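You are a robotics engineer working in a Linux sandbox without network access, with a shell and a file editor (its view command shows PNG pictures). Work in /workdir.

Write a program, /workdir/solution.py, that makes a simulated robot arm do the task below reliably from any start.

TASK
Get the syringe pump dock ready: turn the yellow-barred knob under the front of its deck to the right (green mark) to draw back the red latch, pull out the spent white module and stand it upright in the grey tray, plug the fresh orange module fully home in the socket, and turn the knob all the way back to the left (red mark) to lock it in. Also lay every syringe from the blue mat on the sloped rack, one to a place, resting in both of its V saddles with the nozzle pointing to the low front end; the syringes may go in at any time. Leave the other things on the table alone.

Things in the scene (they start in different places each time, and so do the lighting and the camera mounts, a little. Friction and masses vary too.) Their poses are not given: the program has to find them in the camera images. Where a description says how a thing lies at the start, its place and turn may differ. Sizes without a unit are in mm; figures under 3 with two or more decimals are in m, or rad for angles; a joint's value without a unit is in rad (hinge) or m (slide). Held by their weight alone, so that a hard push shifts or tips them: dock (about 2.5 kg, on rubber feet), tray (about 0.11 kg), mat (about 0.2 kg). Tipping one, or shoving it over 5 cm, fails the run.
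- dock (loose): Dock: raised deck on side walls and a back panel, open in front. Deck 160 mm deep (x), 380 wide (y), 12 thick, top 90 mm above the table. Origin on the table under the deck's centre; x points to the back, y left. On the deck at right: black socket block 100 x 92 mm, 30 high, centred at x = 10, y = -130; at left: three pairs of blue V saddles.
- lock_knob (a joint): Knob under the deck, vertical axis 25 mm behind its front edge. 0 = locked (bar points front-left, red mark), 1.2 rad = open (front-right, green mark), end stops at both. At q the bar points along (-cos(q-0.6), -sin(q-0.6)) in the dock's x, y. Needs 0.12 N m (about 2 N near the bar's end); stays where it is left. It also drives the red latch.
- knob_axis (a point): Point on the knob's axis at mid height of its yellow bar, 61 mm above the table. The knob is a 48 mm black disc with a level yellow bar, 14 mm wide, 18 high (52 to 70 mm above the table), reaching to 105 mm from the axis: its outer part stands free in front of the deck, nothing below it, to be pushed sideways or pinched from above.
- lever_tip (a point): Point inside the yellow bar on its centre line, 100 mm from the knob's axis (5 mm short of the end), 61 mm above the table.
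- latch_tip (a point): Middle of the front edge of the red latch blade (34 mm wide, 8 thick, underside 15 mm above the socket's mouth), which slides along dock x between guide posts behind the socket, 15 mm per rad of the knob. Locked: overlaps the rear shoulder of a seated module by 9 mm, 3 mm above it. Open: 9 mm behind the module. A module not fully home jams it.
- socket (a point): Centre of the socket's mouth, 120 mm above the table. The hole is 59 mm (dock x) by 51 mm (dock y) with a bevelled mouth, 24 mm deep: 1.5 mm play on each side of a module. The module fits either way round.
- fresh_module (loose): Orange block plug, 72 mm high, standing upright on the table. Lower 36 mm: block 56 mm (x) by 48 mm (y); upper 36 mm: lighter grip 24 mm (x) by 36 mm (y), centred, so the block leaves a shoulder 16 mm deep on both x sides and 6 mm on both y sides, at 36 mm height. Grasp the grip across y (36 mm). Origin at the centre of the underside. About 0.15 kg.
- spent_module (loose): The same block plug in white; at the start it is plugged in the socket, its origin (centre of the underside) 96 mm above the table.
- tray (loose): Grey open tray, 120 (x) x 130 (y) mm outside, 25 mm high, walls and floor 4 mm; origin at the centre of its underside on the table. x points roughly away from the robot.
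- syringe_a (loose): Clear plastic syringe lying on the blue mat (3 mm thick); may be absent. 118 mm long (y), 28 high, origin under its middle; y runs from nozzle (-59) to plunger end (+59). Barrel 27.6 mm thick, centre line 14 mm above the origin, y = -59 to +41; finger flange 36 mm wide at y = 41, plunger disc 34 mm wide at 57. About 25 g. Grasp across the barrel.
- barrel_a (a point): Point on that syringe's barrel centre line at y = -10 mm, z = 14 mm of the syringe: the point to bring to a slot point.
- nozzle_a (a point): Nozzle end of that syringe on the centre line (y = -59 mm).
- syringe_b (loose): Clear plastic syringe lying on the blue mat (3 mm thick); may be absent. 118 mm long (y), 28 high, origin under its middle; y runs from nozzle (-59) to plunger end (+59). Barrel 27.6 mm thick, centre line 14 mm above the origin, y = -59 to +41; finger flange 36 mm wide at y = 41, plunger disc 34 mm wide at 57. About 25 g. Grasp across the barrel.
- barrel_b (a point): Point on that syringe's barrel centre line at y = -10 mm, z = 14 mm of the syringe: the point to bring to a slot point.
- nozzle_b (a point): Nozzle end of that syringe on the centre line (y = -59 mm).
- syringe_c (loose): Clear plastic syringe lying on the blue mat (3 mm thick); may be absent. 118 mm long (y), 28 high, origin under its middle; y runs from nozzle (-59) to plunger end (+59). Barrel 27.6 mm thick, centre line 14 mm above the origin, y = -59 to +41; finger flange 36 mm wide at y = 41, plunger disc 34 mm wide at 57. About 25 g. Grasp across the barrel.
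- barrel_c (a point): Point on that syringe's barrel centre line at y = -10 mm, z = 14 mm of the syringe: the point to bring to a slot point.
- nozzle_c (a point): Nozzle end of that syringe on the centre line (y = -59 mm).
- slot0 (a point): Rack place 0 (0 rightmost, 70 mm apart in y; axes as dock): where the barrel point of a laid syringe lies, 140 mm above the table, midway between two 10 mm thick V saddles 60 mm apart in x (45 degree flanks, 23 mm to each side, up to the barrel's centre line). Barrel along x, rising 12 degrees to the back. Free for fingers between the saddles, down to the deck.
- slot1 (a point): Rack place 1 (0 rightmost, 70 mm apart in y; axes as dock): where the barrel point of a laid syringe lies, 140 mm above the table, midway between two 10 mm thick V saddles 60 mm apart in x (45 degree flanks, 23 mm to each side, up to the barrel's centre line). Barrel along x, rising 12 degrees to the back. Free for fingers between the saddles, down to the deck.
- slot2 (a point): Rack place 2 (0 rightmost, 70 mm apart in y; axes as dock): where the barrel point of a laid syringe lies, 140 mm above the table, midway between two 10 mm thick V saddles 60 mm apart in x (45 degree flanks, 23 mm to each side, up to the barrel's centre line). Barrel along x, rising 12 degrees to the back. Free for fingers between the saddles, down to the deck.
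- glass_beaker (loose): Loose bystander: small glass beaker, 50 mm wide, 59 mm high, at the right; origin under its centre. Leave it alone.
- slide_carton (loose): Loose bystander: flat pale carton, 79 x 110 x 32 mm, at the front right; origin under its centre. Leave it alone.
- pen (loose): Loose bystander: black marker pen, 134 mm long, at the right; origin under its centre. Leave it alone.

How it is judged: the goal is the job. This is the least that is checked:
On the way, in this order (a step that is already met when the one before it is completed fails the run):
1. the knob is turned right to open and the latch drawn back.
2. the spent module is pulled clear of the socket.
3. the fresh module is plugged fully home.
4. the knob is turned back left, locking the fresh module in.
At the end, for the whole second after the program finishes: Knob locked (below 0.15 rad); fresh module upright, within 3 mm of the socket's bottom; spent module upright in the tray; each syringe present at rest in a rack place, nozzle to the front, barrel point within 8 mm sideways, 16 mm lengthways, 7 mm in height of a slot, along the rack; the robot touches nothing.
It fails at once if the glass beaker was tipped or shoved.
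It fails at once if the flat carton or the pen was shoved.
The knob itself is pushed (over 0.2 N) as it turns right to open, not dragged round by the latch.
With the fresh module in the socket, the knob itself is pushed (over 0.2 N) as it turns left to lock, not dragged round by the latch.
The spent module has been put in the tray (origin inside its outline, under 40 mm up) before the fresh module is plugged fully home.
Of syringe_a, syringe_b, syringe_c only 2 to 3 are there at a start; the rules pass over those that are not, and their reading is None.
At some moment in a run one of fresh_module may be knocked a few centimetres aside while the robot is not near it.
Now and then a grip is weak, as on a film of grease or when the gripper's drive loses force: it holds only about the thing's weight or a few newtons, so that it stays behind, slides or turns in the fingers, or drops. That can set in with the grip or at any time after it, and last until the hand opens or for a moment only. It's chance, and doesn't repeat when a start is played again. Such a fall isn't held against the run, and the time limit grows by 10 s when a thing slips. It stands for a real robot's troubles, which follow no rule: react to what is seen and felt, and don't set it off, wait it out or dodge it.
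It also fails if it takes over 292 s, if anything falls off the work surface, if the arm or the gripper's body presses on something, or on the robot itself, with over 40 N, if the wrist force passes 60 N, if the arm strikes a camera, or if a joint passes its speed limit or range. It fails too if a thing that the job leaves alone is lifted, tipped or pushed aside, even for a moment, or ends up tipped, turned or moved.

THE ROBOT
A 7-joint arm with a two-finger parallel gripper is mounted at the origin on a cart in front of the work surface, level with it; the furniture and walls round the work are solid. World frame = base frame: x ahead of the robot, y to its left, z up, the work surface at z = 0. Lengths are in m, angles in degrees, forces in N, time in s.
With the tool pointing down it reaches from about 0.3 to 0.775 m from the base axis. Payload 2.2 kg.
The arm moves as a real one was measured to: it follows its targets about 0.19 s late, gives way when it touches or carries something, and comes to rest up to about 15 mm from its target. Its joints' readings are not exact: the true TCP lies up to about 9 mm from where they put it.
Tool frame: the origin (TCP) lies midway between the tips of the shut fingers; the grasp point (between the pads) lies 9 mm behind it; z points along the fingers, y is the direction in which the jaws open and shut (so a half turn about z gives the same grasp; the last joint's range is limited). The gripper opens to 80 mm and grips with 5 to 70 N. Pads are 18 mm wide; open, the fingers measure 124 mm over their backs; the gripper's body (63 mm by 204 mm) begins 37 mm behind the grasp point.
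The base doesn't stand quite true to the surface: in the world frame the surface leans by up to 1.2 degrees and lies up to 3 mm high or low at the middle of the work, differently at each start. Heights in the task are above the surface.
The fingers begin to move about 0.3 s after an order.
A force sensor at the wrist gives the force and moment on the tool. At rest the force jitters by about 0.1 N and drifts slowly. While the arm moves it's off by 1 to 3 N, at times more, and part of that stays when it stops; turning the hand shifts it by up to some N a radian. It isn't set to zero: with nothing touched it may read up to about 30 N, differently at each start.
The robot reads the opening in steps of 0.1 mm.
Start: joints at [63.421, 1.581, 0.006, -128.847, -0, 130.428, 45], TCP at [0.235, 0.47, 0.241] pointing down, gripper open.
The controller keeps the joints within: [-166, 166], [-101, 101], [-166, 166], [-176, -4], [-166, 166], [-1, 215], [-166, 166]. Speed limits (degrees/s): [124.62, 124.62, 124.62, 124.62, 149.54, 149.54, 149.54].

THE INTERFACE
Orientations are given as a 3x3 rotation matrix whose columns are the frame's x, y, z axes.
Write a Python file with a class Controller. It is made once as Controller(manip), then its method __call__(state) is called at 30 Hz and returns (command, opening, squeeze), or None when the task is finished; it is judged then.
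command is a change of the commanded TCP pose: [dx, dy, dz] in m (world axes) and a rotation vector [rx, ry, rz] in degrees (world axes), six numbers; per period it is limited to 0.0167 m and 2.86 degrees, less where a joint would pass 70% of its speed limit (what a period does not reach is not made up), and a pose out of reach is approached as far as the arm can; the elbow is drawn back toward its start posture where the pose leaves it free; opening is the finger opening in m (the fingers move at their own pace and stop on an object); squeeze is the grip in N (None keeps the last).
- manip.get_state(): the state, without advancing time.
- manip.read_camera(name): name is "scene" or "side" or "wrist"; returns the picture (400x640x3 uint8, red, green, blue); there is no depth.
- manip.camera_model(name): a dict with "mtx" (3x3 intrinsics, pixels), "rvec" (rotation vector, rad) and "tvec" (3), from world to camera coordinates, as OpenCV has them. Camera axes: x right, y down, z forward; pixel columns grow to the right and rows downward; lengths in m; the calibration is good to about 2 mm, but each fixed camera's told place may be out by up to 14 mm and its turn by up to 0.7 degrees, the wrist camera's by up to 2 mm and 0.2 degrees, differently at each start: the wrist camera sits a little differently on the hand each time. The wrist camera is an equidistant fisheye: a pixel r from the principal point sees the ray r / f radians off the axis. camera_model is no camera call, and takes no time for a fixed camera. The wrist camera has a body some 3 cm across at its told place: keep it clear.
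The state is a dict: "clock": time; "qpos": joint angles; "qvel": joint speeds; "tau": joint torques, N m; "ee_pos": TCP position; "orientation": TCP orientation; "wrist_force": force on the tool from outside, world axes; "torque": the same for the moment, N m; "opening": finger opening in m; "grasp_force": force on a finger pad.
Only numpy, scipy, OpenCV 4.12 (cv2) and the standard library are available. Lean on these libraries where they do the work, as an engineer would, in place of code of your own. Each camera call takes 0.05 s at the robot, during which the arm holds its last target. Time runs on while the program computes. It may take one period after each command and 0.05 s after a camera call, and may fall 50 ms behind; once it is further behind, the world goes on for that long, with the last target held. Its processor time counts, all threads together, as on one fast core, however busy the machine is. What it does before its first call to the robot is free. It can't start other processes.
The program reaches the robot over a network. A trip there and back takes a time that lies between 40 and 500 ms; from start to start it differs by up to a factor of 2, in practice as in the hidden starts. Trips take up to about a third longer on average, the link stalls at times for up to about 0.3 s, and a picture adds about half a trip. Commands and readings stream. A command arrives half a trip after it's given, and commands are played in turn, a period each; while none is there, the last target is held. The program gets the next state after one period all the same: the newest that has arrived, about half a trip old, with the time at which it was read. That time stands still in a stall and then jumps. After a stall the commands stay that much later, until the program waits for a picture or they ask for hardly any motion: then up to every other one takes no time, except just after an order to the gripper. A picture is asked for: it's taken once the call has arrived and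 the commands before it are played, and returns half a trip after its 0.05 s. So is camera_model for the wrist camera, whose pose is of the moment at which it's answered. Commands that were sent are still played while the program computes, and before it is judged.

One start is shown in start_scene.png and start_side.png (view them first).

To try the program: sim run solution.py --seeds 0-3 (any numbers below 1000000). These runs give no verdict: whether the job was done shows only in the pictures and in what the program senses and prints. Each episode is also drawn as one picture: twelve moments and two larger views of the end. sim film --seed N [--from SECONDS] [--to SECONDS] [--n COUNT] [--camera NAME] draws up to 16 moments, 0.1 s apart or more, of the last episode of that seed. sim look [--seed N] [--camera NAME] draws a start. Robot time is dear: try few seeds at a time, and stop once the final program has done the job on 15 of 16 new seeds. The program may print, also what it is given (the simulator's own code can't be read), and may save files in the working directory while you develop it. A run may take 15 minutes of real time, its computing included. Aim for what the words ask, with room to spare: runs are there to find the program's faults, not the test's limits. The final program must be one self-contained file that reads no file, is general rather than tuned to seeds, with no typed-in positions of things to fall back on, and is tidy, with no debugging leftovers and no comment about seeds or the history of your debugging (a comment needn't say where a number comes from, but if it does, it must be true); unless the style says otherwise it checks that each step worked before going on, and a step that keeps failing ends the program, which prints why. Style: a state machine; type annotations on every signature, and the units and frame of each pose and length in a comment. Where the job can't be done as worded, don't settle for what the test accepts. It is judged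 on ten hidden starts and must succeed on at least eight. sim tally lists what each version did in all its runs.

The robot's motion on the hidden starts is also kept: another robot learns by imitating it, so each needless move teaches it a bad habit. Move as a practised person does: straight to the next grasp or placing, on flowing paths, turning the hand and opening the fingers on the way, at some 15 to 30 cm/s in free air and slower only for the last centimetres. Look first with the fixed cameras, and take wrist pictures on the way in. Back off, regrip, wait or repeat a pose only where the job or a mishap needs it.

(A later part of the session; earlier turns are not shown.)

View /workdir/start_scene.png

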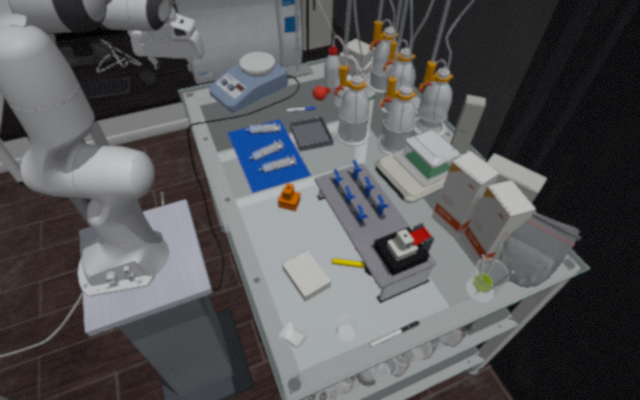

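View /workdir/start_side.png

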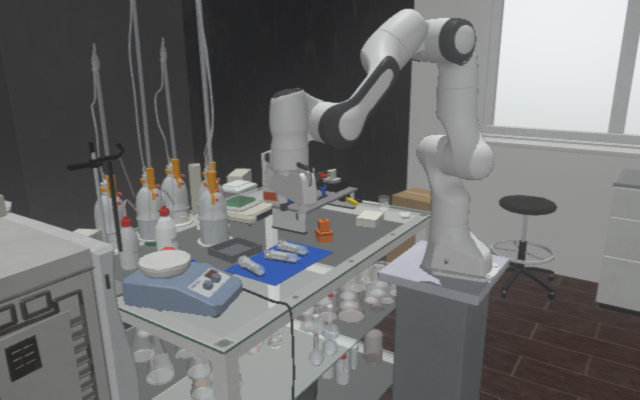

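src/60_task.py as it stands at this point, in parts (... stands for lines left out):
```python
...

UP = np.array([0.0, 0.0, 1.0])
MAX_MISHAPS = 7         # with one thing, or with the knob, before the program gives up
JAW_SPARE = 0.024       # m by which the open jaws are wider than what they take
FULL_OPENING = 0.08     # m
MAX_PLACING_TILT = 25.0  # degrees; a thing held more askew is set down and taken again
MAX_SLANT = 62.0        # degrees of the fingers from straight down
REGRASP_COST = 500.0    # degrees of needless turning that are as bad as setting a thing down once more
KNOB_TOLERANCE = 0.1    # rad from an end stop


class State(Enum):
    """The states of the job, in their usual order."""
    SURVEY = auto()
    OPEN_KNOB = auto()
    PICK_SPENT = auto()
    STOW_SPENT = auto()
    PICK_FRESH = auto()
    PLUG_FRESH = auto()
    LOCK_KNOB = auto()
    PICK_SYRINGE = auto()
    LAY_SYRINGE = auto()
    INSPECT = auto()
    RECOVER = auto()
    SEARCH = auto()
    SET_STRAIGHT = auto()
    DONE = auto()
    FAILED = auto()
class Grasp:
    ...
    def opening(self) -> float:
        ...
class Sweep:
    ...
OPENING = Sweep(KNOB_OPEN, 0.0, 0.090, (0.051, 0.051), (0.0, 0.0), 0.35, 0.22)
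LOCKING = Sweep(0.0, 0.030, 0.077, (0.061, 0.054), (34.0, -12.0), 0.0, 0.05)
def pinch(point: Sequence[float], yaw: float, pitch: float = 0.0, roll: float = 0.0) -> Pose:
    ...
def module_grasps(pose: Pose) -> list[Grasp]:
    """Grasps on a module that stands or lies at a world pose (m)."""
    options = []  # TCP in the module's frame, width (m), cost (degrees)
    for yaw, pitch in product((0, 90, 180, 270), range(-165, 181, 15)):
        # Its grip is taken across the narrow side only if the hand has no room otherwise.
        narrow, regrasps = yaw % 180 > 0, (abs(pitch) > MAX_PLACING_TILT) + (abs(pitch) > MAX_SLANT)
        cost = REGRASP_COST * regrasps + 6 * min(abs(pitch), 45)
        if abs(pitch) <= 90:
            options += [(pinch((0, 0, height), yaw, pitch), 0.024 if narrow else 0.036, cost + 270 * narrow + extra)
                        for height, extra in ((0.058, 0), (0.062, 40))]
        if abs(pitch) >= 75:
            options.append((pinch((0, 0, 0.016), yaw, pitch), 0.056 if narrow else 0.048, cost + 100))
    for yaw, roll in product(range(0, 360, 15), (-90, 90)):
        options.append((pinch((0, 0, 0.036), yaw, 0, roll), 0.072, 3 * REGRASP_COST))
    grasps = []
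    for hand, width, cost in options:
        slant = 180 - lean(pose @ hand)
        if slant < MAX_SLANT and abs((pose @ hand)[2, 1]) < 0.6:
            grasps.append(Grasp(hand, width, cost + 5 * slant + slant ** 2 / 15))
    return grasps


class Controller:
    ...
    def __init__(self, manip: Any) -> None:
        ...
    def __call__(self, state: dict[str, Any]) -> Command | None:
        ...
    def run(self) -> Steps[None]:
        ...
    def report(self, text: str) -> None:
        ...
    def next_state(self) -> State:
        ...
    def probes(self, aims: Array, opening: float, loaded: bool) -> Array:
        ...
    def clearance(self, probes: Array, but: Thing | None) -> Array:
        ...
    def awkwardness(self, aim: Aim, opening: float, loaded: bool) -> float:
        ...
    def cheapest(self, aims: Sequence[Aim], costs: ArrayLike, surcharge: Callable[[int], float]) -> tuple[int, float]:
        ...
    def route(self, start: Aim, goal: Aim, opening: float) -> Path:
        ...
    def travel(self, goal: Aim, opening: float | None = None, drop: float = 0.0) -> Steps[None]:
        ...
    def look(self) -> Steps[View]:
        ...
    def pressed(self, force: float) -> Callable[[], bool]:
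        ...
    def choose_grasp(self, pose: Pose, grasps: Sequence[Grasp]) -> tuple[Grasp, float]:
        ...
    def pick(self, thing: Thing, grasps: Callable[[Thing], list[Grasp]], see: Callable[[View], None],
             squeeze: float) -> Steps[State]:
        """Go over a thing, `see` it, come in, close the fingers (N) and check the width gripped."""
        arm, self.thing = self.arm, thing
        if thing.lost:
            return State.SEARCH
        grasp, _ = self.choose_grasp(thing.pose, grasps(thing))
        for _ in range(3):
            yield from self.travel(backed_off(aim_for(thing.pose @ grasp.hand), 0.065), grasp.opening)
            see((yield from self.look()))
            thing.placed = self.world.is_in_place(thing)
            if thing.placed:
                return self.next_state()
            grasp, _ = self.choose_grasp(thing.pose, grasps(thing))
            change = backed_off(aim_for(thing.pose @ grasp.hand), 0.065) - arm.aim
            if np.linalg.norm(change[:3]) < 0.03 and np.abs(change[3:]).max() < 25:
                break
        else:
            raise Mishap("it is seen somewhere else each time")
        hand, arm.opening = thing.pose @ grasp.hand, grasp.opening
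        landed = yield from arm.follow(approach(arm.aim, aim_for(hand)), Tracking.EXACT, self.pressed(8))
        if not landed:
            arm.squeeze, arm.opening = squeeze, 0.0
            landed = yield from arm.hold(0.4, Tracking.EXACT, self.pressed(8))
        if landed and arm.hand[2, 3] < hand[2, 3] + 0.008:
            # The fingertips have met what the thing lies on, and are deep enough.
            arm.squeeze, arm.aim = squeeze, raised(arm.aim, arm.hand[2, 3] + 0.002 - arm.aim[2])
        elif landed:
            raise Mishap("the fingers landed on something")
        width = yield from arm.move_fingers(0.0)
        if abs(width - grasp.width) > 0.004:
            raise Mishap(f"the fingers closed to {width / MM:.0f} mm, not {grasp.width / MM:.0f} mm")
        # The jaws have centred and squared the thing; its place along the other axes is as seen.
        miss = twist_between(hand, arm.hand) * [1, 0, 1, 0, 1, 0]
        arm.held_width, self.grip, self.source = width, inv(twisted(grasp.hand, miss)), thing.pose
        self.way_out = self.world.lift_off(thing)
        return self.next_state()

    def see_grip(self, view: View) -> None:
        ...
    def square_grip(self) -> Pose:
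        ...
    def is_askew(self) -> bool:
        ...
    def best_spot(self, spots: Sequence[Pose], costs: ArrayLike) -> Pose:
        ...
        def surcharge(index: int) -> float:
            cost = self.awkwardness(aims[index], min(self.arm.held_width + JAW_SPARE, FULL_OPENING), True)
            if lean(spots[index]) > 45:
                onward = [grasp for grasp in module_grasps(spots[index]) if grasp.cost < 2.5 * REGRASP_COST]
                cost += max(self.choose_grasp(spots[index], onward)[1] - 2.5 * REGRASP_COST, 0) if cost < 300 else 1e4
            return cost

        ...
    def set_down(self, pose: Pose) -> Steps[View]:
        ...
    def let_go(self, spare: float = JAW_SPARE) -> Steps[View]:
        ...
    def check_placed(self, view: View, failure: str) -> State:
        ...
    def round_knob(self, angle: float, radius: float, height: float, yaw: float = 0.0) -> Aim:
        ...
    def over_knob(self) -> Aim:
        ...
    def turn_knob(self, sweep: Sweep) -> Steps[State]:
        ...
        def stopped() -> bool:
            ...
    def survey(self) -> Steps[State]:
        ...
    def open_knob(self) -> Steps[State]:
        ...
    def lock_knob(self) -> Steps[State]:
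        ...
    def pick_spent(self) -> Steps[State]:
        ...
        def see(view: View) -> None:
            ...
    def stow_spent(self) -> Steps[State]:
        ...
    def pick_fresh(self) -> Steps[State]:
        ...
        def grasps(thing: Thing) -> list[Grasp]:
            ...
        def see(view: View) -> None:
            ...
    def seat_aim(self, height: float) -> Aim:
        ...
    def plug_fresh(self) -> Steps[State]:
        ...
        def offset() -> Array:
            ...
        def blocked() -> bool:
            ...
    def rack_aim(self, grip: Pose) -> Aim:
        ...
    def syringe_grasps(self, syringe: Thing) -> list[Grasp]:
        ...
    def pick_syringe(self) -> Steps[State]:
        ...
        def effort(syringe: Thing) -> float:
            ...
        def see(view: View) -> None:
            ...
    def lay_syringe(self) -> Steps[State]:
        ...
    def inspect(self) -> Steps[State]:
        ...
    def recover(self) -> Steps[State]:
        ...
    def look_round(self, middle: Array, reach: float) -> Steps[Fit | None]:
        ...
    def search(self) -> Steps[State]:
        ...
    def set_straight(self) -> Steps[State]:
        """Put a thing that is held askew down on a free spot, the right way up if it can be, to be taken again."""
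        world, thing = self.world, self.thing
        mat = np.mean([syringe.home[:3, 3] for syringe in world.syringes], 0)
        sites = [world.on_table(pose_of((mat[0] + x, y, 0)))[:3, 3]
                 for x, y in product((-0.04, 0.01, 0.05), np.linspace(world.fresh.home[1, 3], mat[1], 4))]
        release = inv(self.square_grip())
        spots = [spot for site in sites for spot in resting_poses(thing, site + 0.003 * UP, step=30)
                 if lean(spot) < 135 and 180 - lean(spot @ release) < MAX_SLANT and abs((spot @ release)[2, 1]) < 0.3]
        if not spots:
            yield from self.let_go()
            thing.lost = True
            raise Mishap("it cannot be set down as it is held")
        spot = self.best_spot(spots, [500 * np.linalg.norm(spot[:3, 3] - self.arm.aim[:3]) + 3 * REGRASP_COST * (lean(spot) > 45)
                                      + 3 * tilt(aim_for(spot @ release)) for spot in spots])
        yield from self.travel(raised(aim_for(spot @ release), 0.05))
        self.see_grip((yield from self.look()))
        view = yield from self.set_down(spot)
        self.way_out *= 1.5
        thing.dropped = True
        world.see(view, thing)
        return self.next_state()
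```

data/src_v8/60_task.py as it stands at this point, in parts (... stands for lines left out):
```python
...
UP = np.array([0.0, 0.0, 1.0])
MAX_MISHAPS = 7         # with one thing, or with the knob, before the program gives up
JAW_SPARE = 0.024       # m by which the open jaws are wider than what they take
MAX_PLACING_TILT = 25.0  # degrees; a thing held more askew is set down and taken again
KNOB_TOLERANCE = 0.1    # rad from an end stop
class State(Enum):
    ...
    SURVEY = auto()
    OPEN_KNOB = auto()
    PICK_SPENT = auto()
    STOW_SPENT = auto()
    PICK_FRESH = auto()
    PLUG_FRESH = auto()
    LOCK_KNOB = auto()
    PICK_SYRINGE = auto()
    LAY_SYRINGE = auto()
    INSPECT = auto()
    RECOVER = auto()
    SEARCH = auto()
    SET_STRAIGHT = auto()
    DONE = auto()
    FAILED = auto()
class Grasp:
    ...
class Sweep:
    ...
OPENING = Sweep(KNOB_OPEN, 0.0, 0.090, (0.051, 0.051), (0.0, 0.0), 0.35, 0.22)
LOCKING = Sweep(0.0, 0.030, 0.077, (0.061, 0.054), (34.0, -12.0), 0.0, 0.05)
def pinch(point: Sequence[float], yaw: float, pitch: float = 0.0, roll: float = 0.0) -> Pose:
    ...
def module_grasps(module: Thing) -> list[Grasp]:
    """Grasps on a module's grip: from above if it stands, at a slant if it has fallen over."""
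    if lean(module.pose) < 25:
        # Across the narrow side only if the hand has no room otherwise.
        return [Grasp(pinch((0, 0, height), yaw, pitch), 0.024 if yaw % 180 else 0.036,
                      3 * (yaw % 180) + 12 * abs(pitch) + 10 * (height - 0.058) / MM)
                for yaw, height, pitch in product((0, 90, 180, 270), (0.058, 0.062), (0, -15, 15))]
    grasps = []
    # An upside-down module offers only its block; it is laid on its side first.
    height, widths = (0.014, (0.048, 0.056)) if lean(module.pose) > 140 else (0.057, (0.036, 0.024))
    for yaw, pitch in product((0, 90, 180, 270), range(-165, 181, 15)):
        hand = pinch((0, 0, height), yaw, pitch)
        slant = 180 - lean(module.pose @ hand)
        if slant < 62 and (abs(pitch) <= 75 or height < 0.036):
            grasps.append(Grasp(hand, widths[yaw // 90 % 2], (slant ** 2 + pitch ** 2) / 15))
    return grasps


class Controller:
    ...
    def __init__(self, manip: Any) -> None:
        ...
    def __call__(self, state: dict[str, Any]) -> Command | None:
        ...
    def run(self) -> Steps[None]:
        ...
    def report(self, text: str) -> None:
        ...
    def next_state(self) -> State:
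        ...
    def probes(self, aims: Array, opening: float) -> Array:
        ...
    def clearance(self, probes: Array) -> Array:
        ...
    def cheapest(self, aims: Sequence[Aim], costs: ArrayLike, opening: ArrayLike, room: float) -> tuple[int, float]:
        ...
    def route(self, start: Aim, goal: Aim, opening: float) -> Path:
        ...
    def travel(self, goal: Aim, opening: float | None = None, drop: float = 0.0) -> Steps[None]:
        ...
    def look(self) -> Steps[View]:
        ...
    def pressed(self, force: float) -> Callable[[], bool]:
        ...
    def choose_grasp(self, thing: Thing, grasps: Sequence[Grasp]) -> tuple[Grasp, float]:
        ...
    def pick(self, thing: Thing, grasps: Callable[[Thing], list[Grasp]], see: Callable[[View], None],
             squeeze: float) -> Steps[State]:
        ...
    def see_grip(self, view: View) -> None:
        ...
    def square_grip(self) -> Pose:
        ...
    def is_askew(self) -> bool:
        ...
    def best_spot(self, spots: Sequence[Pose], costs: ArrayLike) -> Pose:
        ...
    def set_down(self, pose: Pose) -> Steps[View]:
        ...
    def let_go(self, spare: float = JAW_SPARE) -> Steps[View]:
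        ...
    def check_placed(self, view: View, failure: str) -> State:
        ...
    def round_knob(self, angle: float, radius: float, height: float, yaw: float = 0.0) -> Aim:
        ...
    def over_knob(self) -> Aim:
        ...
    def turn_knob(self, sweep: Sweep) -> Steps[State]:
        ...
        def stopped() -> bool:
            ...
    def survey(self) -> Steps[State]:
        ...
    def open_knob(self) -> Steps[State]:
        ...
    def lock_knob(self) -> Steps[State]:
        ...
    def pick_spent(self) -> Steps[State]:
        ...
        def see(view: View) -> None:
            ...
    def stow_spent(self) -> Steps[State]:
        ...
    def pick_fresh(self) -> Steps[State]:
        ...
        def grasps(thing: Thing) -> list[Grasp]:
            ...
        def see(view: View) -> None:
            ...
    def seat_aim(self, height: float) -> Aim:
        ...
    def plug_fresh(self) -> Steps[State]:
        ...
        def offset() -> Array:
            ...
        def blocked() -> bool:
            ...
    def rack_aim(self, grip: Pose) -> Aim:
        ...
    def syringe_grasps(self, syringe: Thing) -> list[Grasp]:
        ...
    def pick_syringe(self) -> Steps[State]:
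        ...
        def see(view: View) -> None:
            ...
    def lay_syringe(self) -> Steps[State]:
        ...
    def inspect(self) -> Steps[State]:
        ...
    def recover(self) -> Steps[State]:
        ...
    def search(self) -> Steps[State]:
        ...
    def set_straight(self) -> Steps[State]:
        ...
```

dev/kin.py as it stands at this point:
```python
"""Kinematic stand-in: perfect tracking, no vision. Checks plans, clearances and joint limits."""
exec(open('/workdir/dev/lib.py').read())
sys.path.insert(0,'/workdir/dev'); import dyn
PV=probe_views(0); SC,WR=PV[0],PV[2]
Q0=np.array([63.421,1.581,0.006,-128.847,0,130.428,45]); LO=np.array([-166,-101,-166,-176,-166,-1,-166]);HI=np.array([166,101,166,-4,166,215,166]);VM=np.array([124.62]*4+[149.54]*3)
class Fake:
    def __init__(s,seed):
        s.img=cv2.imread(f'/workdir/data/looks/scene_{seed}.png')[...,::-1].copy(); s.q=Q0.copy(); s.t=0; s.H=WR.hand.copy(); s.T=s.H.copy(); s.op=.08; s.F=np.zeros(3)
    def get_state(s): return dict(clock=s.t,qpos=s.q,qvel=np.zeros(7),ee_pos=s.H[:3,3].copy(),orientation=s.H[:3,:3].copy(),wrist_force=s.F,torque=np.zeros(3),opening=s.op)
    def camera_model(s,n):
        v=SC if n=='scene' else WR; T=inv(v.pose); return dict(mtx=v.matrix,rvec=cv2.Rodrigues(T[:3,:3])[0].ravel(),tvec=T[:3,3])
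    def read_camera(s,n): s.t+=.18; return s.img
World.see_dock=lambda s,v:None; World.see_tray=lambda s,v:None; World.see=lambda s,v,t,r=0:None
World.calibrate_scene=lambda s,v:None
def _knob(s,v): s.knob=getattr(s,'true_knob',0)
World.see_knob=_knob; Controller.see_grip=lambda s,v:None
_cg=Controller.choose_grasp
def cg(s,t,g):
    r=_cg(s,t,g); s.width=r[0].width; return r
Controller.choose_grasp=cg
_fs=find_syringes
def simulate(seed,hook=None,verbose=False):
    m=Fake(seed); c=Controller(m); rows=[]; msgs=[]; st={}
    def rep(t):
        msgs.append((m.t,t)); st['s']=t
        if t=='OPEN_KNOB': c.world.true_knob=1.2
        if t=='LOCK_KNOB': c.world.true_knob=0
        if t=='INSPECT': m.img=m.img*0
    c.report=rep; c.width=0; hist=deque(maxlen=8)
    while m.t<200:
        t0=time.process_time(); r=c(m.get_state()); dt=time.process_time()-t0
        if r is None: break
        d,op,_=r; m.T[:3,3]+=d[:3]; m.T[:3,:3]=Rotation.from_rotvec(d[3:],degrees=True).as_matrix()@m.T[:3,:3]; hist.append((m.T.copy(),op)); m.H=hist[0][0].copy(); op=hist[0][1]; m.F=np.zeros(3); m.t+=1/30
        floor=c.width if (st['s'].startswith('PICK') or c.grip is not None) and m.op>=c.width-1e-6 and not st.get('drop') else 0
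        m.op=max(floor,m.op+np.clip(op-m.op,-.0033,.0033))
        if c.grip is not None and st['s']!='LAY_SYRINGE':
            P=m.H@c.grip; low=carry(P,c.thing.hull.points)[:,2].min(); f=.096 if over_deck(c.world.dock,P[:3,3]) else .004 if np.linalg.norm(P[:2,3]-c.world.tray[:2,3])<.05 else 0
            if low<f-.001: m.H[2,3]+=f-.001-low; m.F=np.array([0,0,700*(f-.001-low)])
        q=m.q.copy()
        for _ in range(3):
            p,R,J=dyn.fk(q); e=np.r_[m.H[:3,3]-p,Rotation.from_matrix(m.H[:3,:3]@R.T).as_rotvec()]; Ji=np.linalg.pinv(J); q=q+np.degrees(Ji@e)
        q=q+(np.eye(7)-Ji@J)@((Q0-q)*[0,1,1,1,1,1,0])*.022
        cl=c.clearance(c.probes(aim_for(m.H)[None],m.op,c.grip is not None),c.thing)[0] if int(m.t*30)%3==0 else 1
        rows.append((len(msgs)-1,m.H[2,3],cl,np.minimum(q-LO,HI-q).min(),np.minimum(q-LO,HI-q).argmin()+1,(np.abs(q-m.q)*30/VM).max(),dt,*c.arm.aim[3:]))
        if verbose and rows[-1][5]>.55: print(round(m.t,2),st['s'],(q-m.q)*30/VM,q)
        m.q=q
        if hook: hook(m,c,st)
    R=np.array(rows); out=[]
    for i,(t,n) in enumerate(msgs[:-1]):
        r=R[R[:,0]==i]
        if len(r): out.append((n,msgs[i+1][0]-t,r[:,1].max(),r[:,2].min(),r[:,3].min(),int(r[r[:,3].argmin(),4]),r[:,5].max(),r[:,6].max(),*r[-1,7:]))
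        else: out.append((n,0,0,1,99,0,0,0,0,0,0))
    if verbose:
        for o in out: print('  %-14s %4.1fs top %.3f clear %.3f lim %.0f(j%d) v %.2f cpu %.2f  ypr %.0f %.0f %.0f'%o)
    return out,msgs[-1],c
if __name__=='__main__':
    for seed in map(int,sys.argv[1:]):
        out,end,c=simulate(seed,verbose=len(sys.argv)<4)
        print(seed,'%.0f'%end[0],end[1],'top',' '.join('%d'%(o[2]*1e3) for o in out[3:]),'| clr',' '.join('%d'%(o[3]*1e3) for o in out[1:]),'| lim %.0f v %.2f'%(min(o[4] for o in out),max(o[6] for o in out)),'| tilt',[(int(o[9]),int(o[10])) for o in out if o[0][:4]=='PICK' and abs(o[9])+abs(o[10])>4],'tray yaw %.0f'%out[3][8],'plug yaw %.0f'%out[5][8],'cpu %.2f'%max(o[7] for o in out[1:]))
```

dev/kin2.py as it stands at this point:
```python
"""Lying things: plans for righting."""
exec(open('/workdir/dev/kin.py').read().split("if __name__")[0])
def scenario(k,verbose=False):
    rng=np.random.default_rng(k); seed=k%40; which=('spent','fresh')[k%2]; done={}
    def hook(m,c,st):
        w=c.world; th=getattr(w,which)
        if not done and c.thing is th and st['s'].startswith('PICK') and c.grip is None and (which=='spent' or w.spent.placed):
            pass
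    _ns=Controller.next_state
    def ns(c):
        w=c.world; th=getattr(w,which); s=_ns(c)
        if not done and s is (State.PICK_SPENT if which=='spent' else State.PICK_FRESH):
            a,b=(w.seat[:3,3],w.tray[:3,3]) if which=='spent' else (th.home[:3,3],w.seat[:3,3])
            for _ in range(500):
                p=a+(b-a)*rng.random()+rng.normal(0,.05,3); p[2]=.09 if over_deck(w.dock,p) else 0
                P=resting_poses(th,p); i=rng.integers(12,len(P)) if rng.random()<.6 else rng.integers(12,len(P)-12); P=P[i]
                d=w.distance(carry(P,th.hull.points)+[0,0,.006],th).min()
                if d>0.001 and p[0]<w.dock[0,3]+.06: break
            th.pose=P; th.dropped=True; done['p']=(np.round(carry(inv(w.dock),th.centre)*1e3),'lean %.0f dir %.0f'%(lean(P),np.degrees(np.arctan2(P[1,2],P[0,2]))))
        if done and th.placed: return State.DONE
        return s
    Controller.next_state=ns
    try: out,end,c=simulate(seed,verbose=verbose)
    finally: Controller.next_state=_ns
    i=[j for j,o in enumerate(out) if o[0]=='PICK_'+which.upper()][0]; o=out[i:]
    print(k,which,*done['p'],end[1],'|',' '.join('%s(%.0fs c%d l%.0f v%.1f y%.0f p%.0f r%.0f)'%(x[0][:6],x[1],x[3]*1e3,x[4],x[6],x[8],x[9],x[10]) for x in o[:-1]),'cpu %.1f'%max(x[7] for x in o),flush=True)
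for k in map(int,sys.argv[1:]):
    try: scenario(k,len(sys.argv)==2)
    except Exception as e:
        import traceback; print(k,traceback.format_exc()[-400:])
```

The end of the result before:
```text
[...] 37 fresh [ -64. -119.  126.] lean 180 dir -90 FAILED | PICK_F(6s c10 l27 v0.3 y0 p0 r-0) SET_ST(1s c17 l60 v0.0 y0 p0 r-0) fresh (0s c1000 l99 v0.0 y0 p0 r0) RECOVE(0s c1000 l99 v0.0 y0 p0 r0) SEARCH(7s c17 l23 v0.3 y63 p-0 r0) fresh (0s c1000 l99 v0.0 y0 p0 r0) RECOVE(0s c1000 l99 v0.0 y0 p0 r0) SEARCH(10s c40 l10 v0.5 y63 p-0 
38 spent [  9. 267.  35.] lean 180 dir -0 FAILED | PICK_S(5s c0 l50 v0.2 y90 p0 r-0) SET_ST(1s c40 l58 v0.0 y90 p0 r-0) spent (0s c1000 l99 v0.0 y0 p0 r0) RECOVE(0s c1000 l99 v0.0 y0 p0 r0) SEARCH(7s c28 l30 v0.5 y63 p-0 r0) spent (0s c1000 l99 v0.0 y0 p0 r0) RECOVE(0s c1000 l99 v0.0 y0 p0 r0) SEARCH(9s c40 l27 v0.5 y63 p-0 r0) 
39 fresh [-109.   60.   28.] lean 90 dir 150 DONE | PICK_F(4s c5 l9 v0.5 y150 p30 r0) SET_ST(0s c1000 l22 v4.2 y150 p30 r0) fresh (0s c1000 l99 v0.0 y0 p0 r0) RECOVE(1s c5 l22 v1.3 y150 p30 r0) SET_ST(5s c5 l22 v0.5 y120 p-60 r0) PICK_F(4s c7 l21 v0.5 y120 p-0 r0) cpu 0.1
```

```bash
cd /workdir && python3 - <<'E'
exec(open('dev/edit.py').read())
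sub('src/60_task.py',[
("REGRASP_COST = 500.0 ","REGRASP_COST = 800.0 "),
(("    options = []  # TCP in","    grasps = []\n    for hand, width, cost"),'''    options = []  # TCP in the module's frame, width (m), cost (degrees)
    for yaw, pitch in product((0, 90, 180, 270), range(-150, 151, 15)):
        narrow = yaw % 180 > 0
        if abs(pitch) <= MAX_PLACING_TILT:
            cost = 12 * abs(pitch) + 270 * narrow  # across the narrow side only if there is no room otherwise
        elif abs(pitch) <= MAX_SLANT:
            cost = REGRASP_COST + pitch ** 2 / 15  # it has to be stood up and taken again
        else:
            cost = 2 * REGRASP_COST + (abs(pitch) - 90) ** 2 / 15  # it can only be laid down somewhere handier
        if abs(pitch) <= 90:
            options += [(pinch((0, 0, height), yaw, pitch), 0.024 if narrow else 0.036, cost + extra)
                        for height, extra in ((0.058, 0), (0.062, 40))]
        if abs(pitch) >= 75:
            options.append((pinch((0, 0, 0.018), yaw, pitch), 0.056 if narrow else 0.048, cost - 20))
    for yaw, roll in product(range(0, 360, 15), (-90, 90)):  # end to end
        options.append((pinch((0, 0, 0.036), yaw, 0, roll), 0.072, 2.3 * REGRASP_COST))
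'''),
("cost + 5 * slant + slant ** 2 / 15))","cost + slant ** 2 / 15))"),
("if grasp.cost < 2.5 * REGRASP_COST]","if grasp.cost < 1.5 * REGRASP_COST]"),
("[1] - 2.5 * REGRASP_COST, 0) if cost < 300 else 1e4","[1] - 1.6 * REGRASP_COST, 0) if cost < 500 else 1e4"),
("3 * REGRASP_COST * (lean(spot) > 45)","2 * REGRASP_COST * (lean(spot) > 45)"),
(("        for _ in range(3):\n            yield from self.travel(backed_off","        hand, arm.opening = thing"),'''        for looks_left in (2, 1, 0):
            yield from self.travel(backed_off(aim_for(thing.pose @ grasp.hand), 0.065), grasp.opening)
            see((yield from self.look()))
            thing.placed = self.world.is_in_place(thing)
            if thing.placed:
                return self.next_state()
            grasp, _ = self.choose_grasp(thing.pose, grasps(thing)) if looks_left else (grasp, 0)
            change = backed_off(aim_for(thing.pose @ grasp.hand), 0.065) - arm.aim
            if np.linalg.norm(change[:3]) < 0.03 and np.abs(change[3:]).max() < 25:
                break
'''),
])
sub('dev/kin.py',[("f=.096 if over_deck(c.world.dock,P[:3,3]) else .004 if","f=.096 if st['s']=='PLUG_FRESH' and over_deck(c.world.dock,P[:3,3]) else -1 if st['s'][:3]=='SET' and c.arm.aim[2]>.1 else .004 if")])
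sub('dev/kin2.py',[("' '.join('%s(%.0fs c%d l%.0f v%.1f y%.0f p%.0f r%.0f)'%(x[0][:6],x[1],x[3]*1e3,x[4],x[6],x[8],x[9],x[10]) for x in o[:-1])","' '.join('%s(%.0fs c%d l%.0f:j%d y%.0f p%.0f)'%(x[0][:4],x[1],x[3]*1e3,x[4],x[5],x[8],x[9]) if x[1] else x[0][-22:] for x in o[:-1][:7]),'v%.2f'%max(x[6] for x in o)"),
("if d>0.001 and p[0]<w.dock[0,3]+.06: break","if d>0.001 and p[0]<w.dock[0,3]+.06 and (p[2]==0 or over_deck(w.dock,p,-.02)): break")])
E
export OMP_NUM_THREADS=1 OPENBLAS_NUM_THREADS=1; for i in 0 1 2 3; do python3 dev/kin2.py $(seq $((i*10)) $((i*10+9))) > data/k$i.txt 2>&1 & done; wait; cat data/k?.txt | cut -c1-300
```

```text
0 spent [ 21. 255.  23.] lean 90 dir 15 DONE | PICK(6s c-3 l33:j7 y195 p0) SET_(5s c-5 l32:j7 y120 p-0) PICK(3s c8 l51:j4 y120 p-30) SET_(5s c2 l31:j4 y120 p60) PICK(5s c4 l22:j4 y30 p0) v0.52 cpu 0.9
1 fresh [-103.   88.   27.] lean 90 dir 120 FAILED | PICK(8s c3 l17:j4 y30 p-60) SET_(0s c3 l30:j4 y30 p-60) ped out of the fingers RECO(1s c3 l26:j4 y30 p-60) PICK(4s c3 l23:j4 y30 p-60) SET_(0s c3 l30:j4 y30 p-60) ped out of the fingers v0.39 cpu 0.9
2 spent [ 29. 251.  34.] lean 180 dir 60 FAILED | PICK(5s c-5 l42:j4 y60 p-30) SET_(1s c-3 l49:j6 y60 p-30) set down as it is held RECOVER SEAR(8s c-3 l35:j7 y63 p-0) le: it cannot be found RECOVER v0.49 cpu 3.5
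3 fresh [-241.  103.   28.] lean 90 dir -75 DONE | PICK(5s c10 l28:j4 y105 p-45) SET_(7s c-5 l1:j4 y-120 p45) PICK(4s c-4 l4:j7 y-120 p0) v0.53 cpu 2.0
4 spent [ 61. 246.  27.] lean 90 dir -90 FAILED | PICK(5s c0 l42:j4 y90 p-15) SET_(0s c4 l61:j4 y90 p-15) ped out of the fingers RECO(1s c5 l59:j4 y90 p-15) PICK(3s c5 l59:j4 y90 p-15) SET_(0s c1000 l61:j4 y90 p-15) ped out of the fingers v0.25 cpu 2.9
5 fresh [-102.   21.   28.] lean 90 dir -90 FAILED | PICK(6s c-4 l11:j7 y180 p0) SET_(0s c1000 l13:j7 y180 p0) ped out of the fingers RECO(1s c-2 l13:j7 y180 p0) PICK(4s c-4 l14:j7 y180 p0) SET_(0s c1000 l15:j7 y180 p0) ped out of the fingers v0.38 cpu 0.3
6 spent [ 16. 251.  36.] lean 180 dir 30 FAILED | PICK(5s c-5 l27:j6 y30 p-30) SET_(1s c-5 l27:j6 y30 p-30) set down as it is held RECOVER SEAR(7s c-6 l27:j6 y63 p-0) le: it cannot be found RECOVER v0.51 cpu 3.8
7 fresh [-84. -39.  24.] lean 90 dir -0 FAILED | PICK(12s c5 l-108:j7 y0 p-30) SET_(0s c4 l38:j4 y0 p-30) ped out of the fingers RECO(1s c4 l33:j4 y0 p-30) PICK(6s c4 l2:j6 y180 p30) SET_(0s c1000 l3:j6 y180 p30) ped out of the fingers v0.62 cpu 2.4
8 spent [ 15. 288.  24.] lean 90 dir 45 FAILED | PICK(7s c0 l-5:j7 y-45 p-30) SET_(5s c4 l-40:j7 y-90 p-30) PICK(6s c16 l-39:j7 y0 p0) SET_(0s c5 l8:j4 y0 p0) ped out of the fingers RECO(1s c21 l6:j4 y0 p0) PICK(3s c20 l5:j4 y0 p0) v0.52 cpu 2.0
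9 fresh [-104.  -33.   28.] lean 90 dir 90 FAILED | PICK(7s c10 l3:j7 y180 p30) SET_(0s c1000 l7:j7 y180 p30) ped out of the fingers RECO(1s c10 l7:j7 y180 p30) PICK(4s c10 l8:j7 y180 p30) SET_(0s c5 l9:j7 y180 p30) ped out of the fingers v0.52 cpu 2.1
10 spent [ 85. 302.  25.] lean 90 dir 90 FAILED | PICK(7s c0 l25:j6 y-0 p-30) SET_(0s c2 l25:j6 y-0 p-30) ped out of the fingers RECO(1s c7 l25:j6 y-0 p-30) PICK(4s c7 l25:j6 y-0 p-30) SET_(0s c2 l25:j6 y-0 p-30) ped out of the fingers v0.53 cpu 5.1
11 fresh [-129.  129.   37.] lean 180 dir 15 FAILED | PICK(5s c9 l5:j6 y195 p30) SET_(1s c9 l5:j6 y195 p30) set down as it is held RECOVER SEAR(8s c9 l5:j6 y63 p-0) le: it cannot be found RECOVER v0.67 cpu 3.2
12 spent [-68. 220.  27.] lean 90 dir -165 FAILED | PICK(7s c0 l-12:j7 y-75 p-30) SET_(4s c3 l-24:j7 y-60 p-30) PICK(5s c1 l-23:j7 y30 p-0) SET_(0s c3 l33:j4 y30 p-0) ped out of the fingers RECO(1s c5 l32:j4 y30 p-0) PICK(3s c2 l31:j4 y30 p-0) v0.52 cpu 2.1
13 fresh [-171.  -70.   24.] lean 90 dir -105 FAILED | PICK(7s c10 l19:j7 y165 p0) SET_(0s c5 l21:j7 y165 p0) ped out of the fingers RECO(1s c16 l21:j7 y165 p0) PICK(4s c16 l22:j7 y165 p0) SET_(0s c5 l23:j7 y165 p0) ped out of the fingers v0.37 cpu 0.2
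14 spent [-26. 241.  28.] lean 90 dir 120 DONE | PICK(9s c0 l-8:j7 y120 p30) SET_(6s c4 l25:j4 y90 p-60) PICK(4s c17 l13:j4 y90 p-0) v0.53 cpu 0.3
15 fresh [-119.  181.   27.] lean 90 dir -90 FAILED | PICK(6s c10 l24:j4 y180 p15) SET_(0s c4 l27:j7 y180 p15) ped out of the fingers RECO(1s c17 l26:j4 y180 p15) PICK(4s c17 l24:j4 y180 p15) SET_(0s c4 l27:j6 y180 p15) ped out of the fingers v0.42 cpu 0.4
16 spent [ 33. 251.  29.] lean 90 dir -30 FAILED | PICK(8s c0 l-8:j7 y-120 p-0) SET_(0s c4 l-8:j7 y-120 p-0) ped out of the fingers RECO(1s c4 l-8:j7 y-120 p0) PICK(4s c4 l-8:j7 y-120 p-0) SET_(0s c4 l-8:j7 y-120 p-0) ped out of the fingers v0.49 cpu 0.4
17 fresh [-142.  -16.   28.] lean 90 dir -15 FAILED | PICK(4s c10 l21:j7 y165 p0) SET_(0s c5 l22:j7 y165 p0) ped out of the fingers RECO(1s c11 l22:j7 y165 p0) PICK(3s c11 l24:j7 y165 p0) SET_(0s c5 l25:j7 y165 p0) ped out of the fingers v0.37 cpu 0.2
18 spent [ 51. 281.  26.] lean 90 dir 90 FAILED | PICK(5s c0 l49:j4 y90 p-15) SET_(0s c1000 l60:j2 y90 p-15) ped out of the fingers RECO(1s c6 l60:j2 y90 p-15) PICK(3s c6 l60:j2 y90 p-15) SET_(0s c6 l60:j2 y90 p-15) ped out of the fingers v0.24 cpu 0.7
19 fresh [-219.   22.   37.] lean 180 dir -75 FAILED | PICK(7s c10 l22:j4 y15 p30) SET_(1s c18 l39:j4 y15 p30) set down as it is held RECOVER SEAR(6s c10 l23:j4 y63 p-0) le: it cannot be found RECOVER v0.52 cpu 1.2
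20 spent [ 17. 254.  23.] lean 90 dir 15 FAILED | PICK(5s c-6 l13:j6 y15 p-30) SET_(0s c-3 l13:j6 y15 p-30) ped out of the fingers RECO(1s c-5 l13:j6 y15 p-30) PICK(3s c-6 l13:j6 y15 p-30) SET_(0s c-3 l13:j6 y15 p-30) ped out of the fingers v0.37 cpu 2.2
21 fresh [-128.   25.   37.] lean 180 dir 60 FAILED | PICK(5s c9 l8:j6 y150 p30) SET_(1s c9 l9:j6 y150 p30) set down as it is held RECOVER SEAR(8s c9 l3:j7 y63 p-0) le: it cannot be found RECOVER v0.61 cpu 3.2
22 spent [ 38. 315.  35.] lean 180 dir -15 FAILED | PICK(5s c0 l29:j7 y-15 p-30) SET_(1s c2 l31:j6 y-15 p-30) set down as it is held RECOVER SEAR(6s c2 l30:j6 y63 p-0) le: it cannot be found RECOVER v0.52 cpu 1.4
23 fresh [-128.   84.   27.] lean 90 dir 120 FAILED | PICK(10s c9 l28:j4 y30 p-45) SET_(0s c5 l37:j4 y30 p-45) ped out of the fingers RECO(1s c9 l32:j4 y30 p-45) PICK(4s c9 l28:j4 y30 p-45) SET_(0s c5 l37:j4 y30 p-45) ped out of the fingers v0.53 cpu 1.5
24 spent [-100.  343.   23.] lean 90 dir 60 DONE | PICK(5s c0 l34:j4 y60 p-0) SET_(4s c3 l43:j4 y90 p-0) PICK(3s c5 l44:j4 y90 p30) SET_(6s c3 l9:j4 y60 p-60) PICK(5s c10 l7:j4 y150 p0) v0.56 cpu 0.2
25 fresh [-113.   47.   25.] lean 90 dir 75 FAILED | PICK(6s c-4 l18:j4 y165 p15) SET_(0s c-1 l23:j6 y165 p15) ped out of the fingers RECO(1s c-4 l20:j4 y165 p15) PICK(4s c-4 l18:j4 y165 p15) SET_(0s c1000 l23:j6 y165 p15) ped out of the fingers v0.44 cpu 0.3
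26 spent [-125.  213.   26.] lean 90 dir -15 DONE | PICK(6s c-3 l31:j4 y165 p0) SET_(4s c-2 l22:j4 y120 p0) PICK(3s c2 l22:j4 y120 p-30) SET_(7s c-4 l19:j4 y-90 p60) PICK(4s c-4 l15:j7 y-90 p0) v0.52 cpu 1.1
27 fresh [-206.  144.   23.] lean 90 dir -45 FAILED | PICK(5s c10 l9:j4 y135 p0) SET_(0s c1000 l12:j4 y135 p0) ped out of the fingers RECO(1s c19 l10:j4 y135 p0) PICK(3s c19 l9:j4 y135 p0) SET_(0s c1000 l12:j4 y135 p0) ped out of the fingers v0.47 cpu 0.7
28 spent [-38. 317.  35.] lean 180 dir -60 FAILED | PICK(5s c0 l23:j6 y30 p-30) SET_(0s c5 l23:j6 y30 p-30) ped out of the fingers RECO(1s c8 l23:j6 y30 p-30) PICK(3s c7 l23:j6 y30 p-30) SET_(0s c5 l23:j6 y30 p-30) ped out of the fingers v0.30 cpu 2.1
29 fresh [-164.  153.   36.] lean 180 dir 15 FAILED | PICK(5s c7 l29:j4 y105 p45) SET_(1s c7 l31:j4 y105 p45) set down as it is held RECOVER SEAR(8s c7 l17:j4 y63 p-0) le: it cannot be found RECOVER v0.53 cpu 2.8
30 spent [  9. 252.  22.] lean 90 dir 90 FAILED | PICK(8s c-4 l38:j4 y180 p0) SET_(0s c-3 l46:j7 y180 p0) ped out of the fingers RECO(1s c-3 l45:j7 y180 p0) PICK(4s c-3 l44:j7 y180 p0) SET_(0s c-3 l44:j7 y180 p0) ped out of the fingers v0.31 cpu 2.1
31 fresh [-98.  32.  28.] lean 90 dir -105 FAILED | PICK(6s c-5 l19:j7 y165 p15) SET_(0s c-4 l24:j7 y165 p15) ped out of the fingers RECO(1s c-5 l24:j7 y165 p15) PICK(4s c-5 l25:j7 y165 p15) SET_(0s c1000 l26:j7 y165 p15) ped out of the fingers v0.35 cpu 0.4
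32 spent [ 25. 429.  27.] lean 90 dir -90 FAILED | PICK(7s c-1 l21:j4 y0 p-15) SET_(0s c1000 l48:j6 y0 p-15) ped out of the fingers RECO(1s c2 l48:j6 y0 p-15) PICK(4s c-1 l48:j6 y0 p-15) SET_(0s c1 l48:j6 y0 p-15) ped out of the fingers v0.36 cpu 2.7
33 fresh [-96.  31.  27.] lean 90 dir -135 DONE | PICK(5s c-5 l38:j4 y45 p0) SET_(4s c-4 l27:j4 y30 p0) PICK(4s c12 l8:j6 y30 p-30) SET_(6s c3 l8:j6 y-60 p60) PICK(4s c6 l15:j4 y-60 p0) v0.55 cpu 0.2
34 spent [ 16. 268.  25.] lean 90 dir -15 FAILED | PICK(6s c-4 l21:j4 y165 p0) SET_(0s c1000 l62:j4 y165 p0) ped out of the fingers RECO(1s c-4 l61:j4 y165 p0) PICK(3s c-5 l60:j4 y165 p0) SET_(0s c1000 l61:j7 y165 p0) ped out of the fingers v0.30 cpu 0.8
35 fresh [-137.   90.   23.] lean 90 dir 75 FAILED | PICK(6s c1 l21:j4 y165 p15) SET_(0s c1000 l25:j6 y165 p15) ped out of the fingers RECO(1s c1 l23:j4 y165 p15) PICK(4s c1 l21:j4 y165 p15) SET_(0s c1 l25:j6 y165 p15) ped out of the fingers v0.50 cpu 0.2
36 spent [ -6. 343.  22.] lean 90 dir -60 FAILED | PICK(5s c-1 l18:j7 y-60 p-15) SET_(0s c1000 l20:j7 y-60 p-15) ped out of the fingers RECO(1s c0 l20:j7 y-60 p-15) PICK(3s c-1 l22:j7 y-60 p-15) SET_(0s c1000 l22:j7 y-60 p-15) ped out of the fingers v0.52 cpu 0.2
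37 fresh [-124.   48.   29.] lean 90 dir 75 FAILED | PICK(6s c-5 l23:j7 y165 p0) SET_(0s c1 l26:j7 y165 p0) ped out of the fingers RECO(1s c-3 l26:j7 y165 p0) PICK(4s c-5 l27:j7 y165 p0) SET_(0s c1 l27:j7 y165 p0) ped out of the fingers v0.37 cpu 0.4
38 spent [  9. 267.  35.] lean 180 dir -0 FAILED | PICK(6s c0 l-9:j7 y-90 p-30) SET_(1s c4 l-8:j7 y-90 p-30) set down as it is held RECOVER SEAR(7s c0 l-7:j7 y63 p-0) PICK(5s c-6 l25:j4 y52 p-33) SET_(1s c-6 l61:j6 y52 p-33) v0.52 cpu 3.7
39 fresh [-109.   60.   28.] lean 90 dir 150 DONE | PICK(4s c5 l9:j6 y150 p30) SET_(5s c5 l8:j6 y120 p-60) PICK(4s c7 l21:j4 y120 p-0) v0.52 cpu 0.2
```

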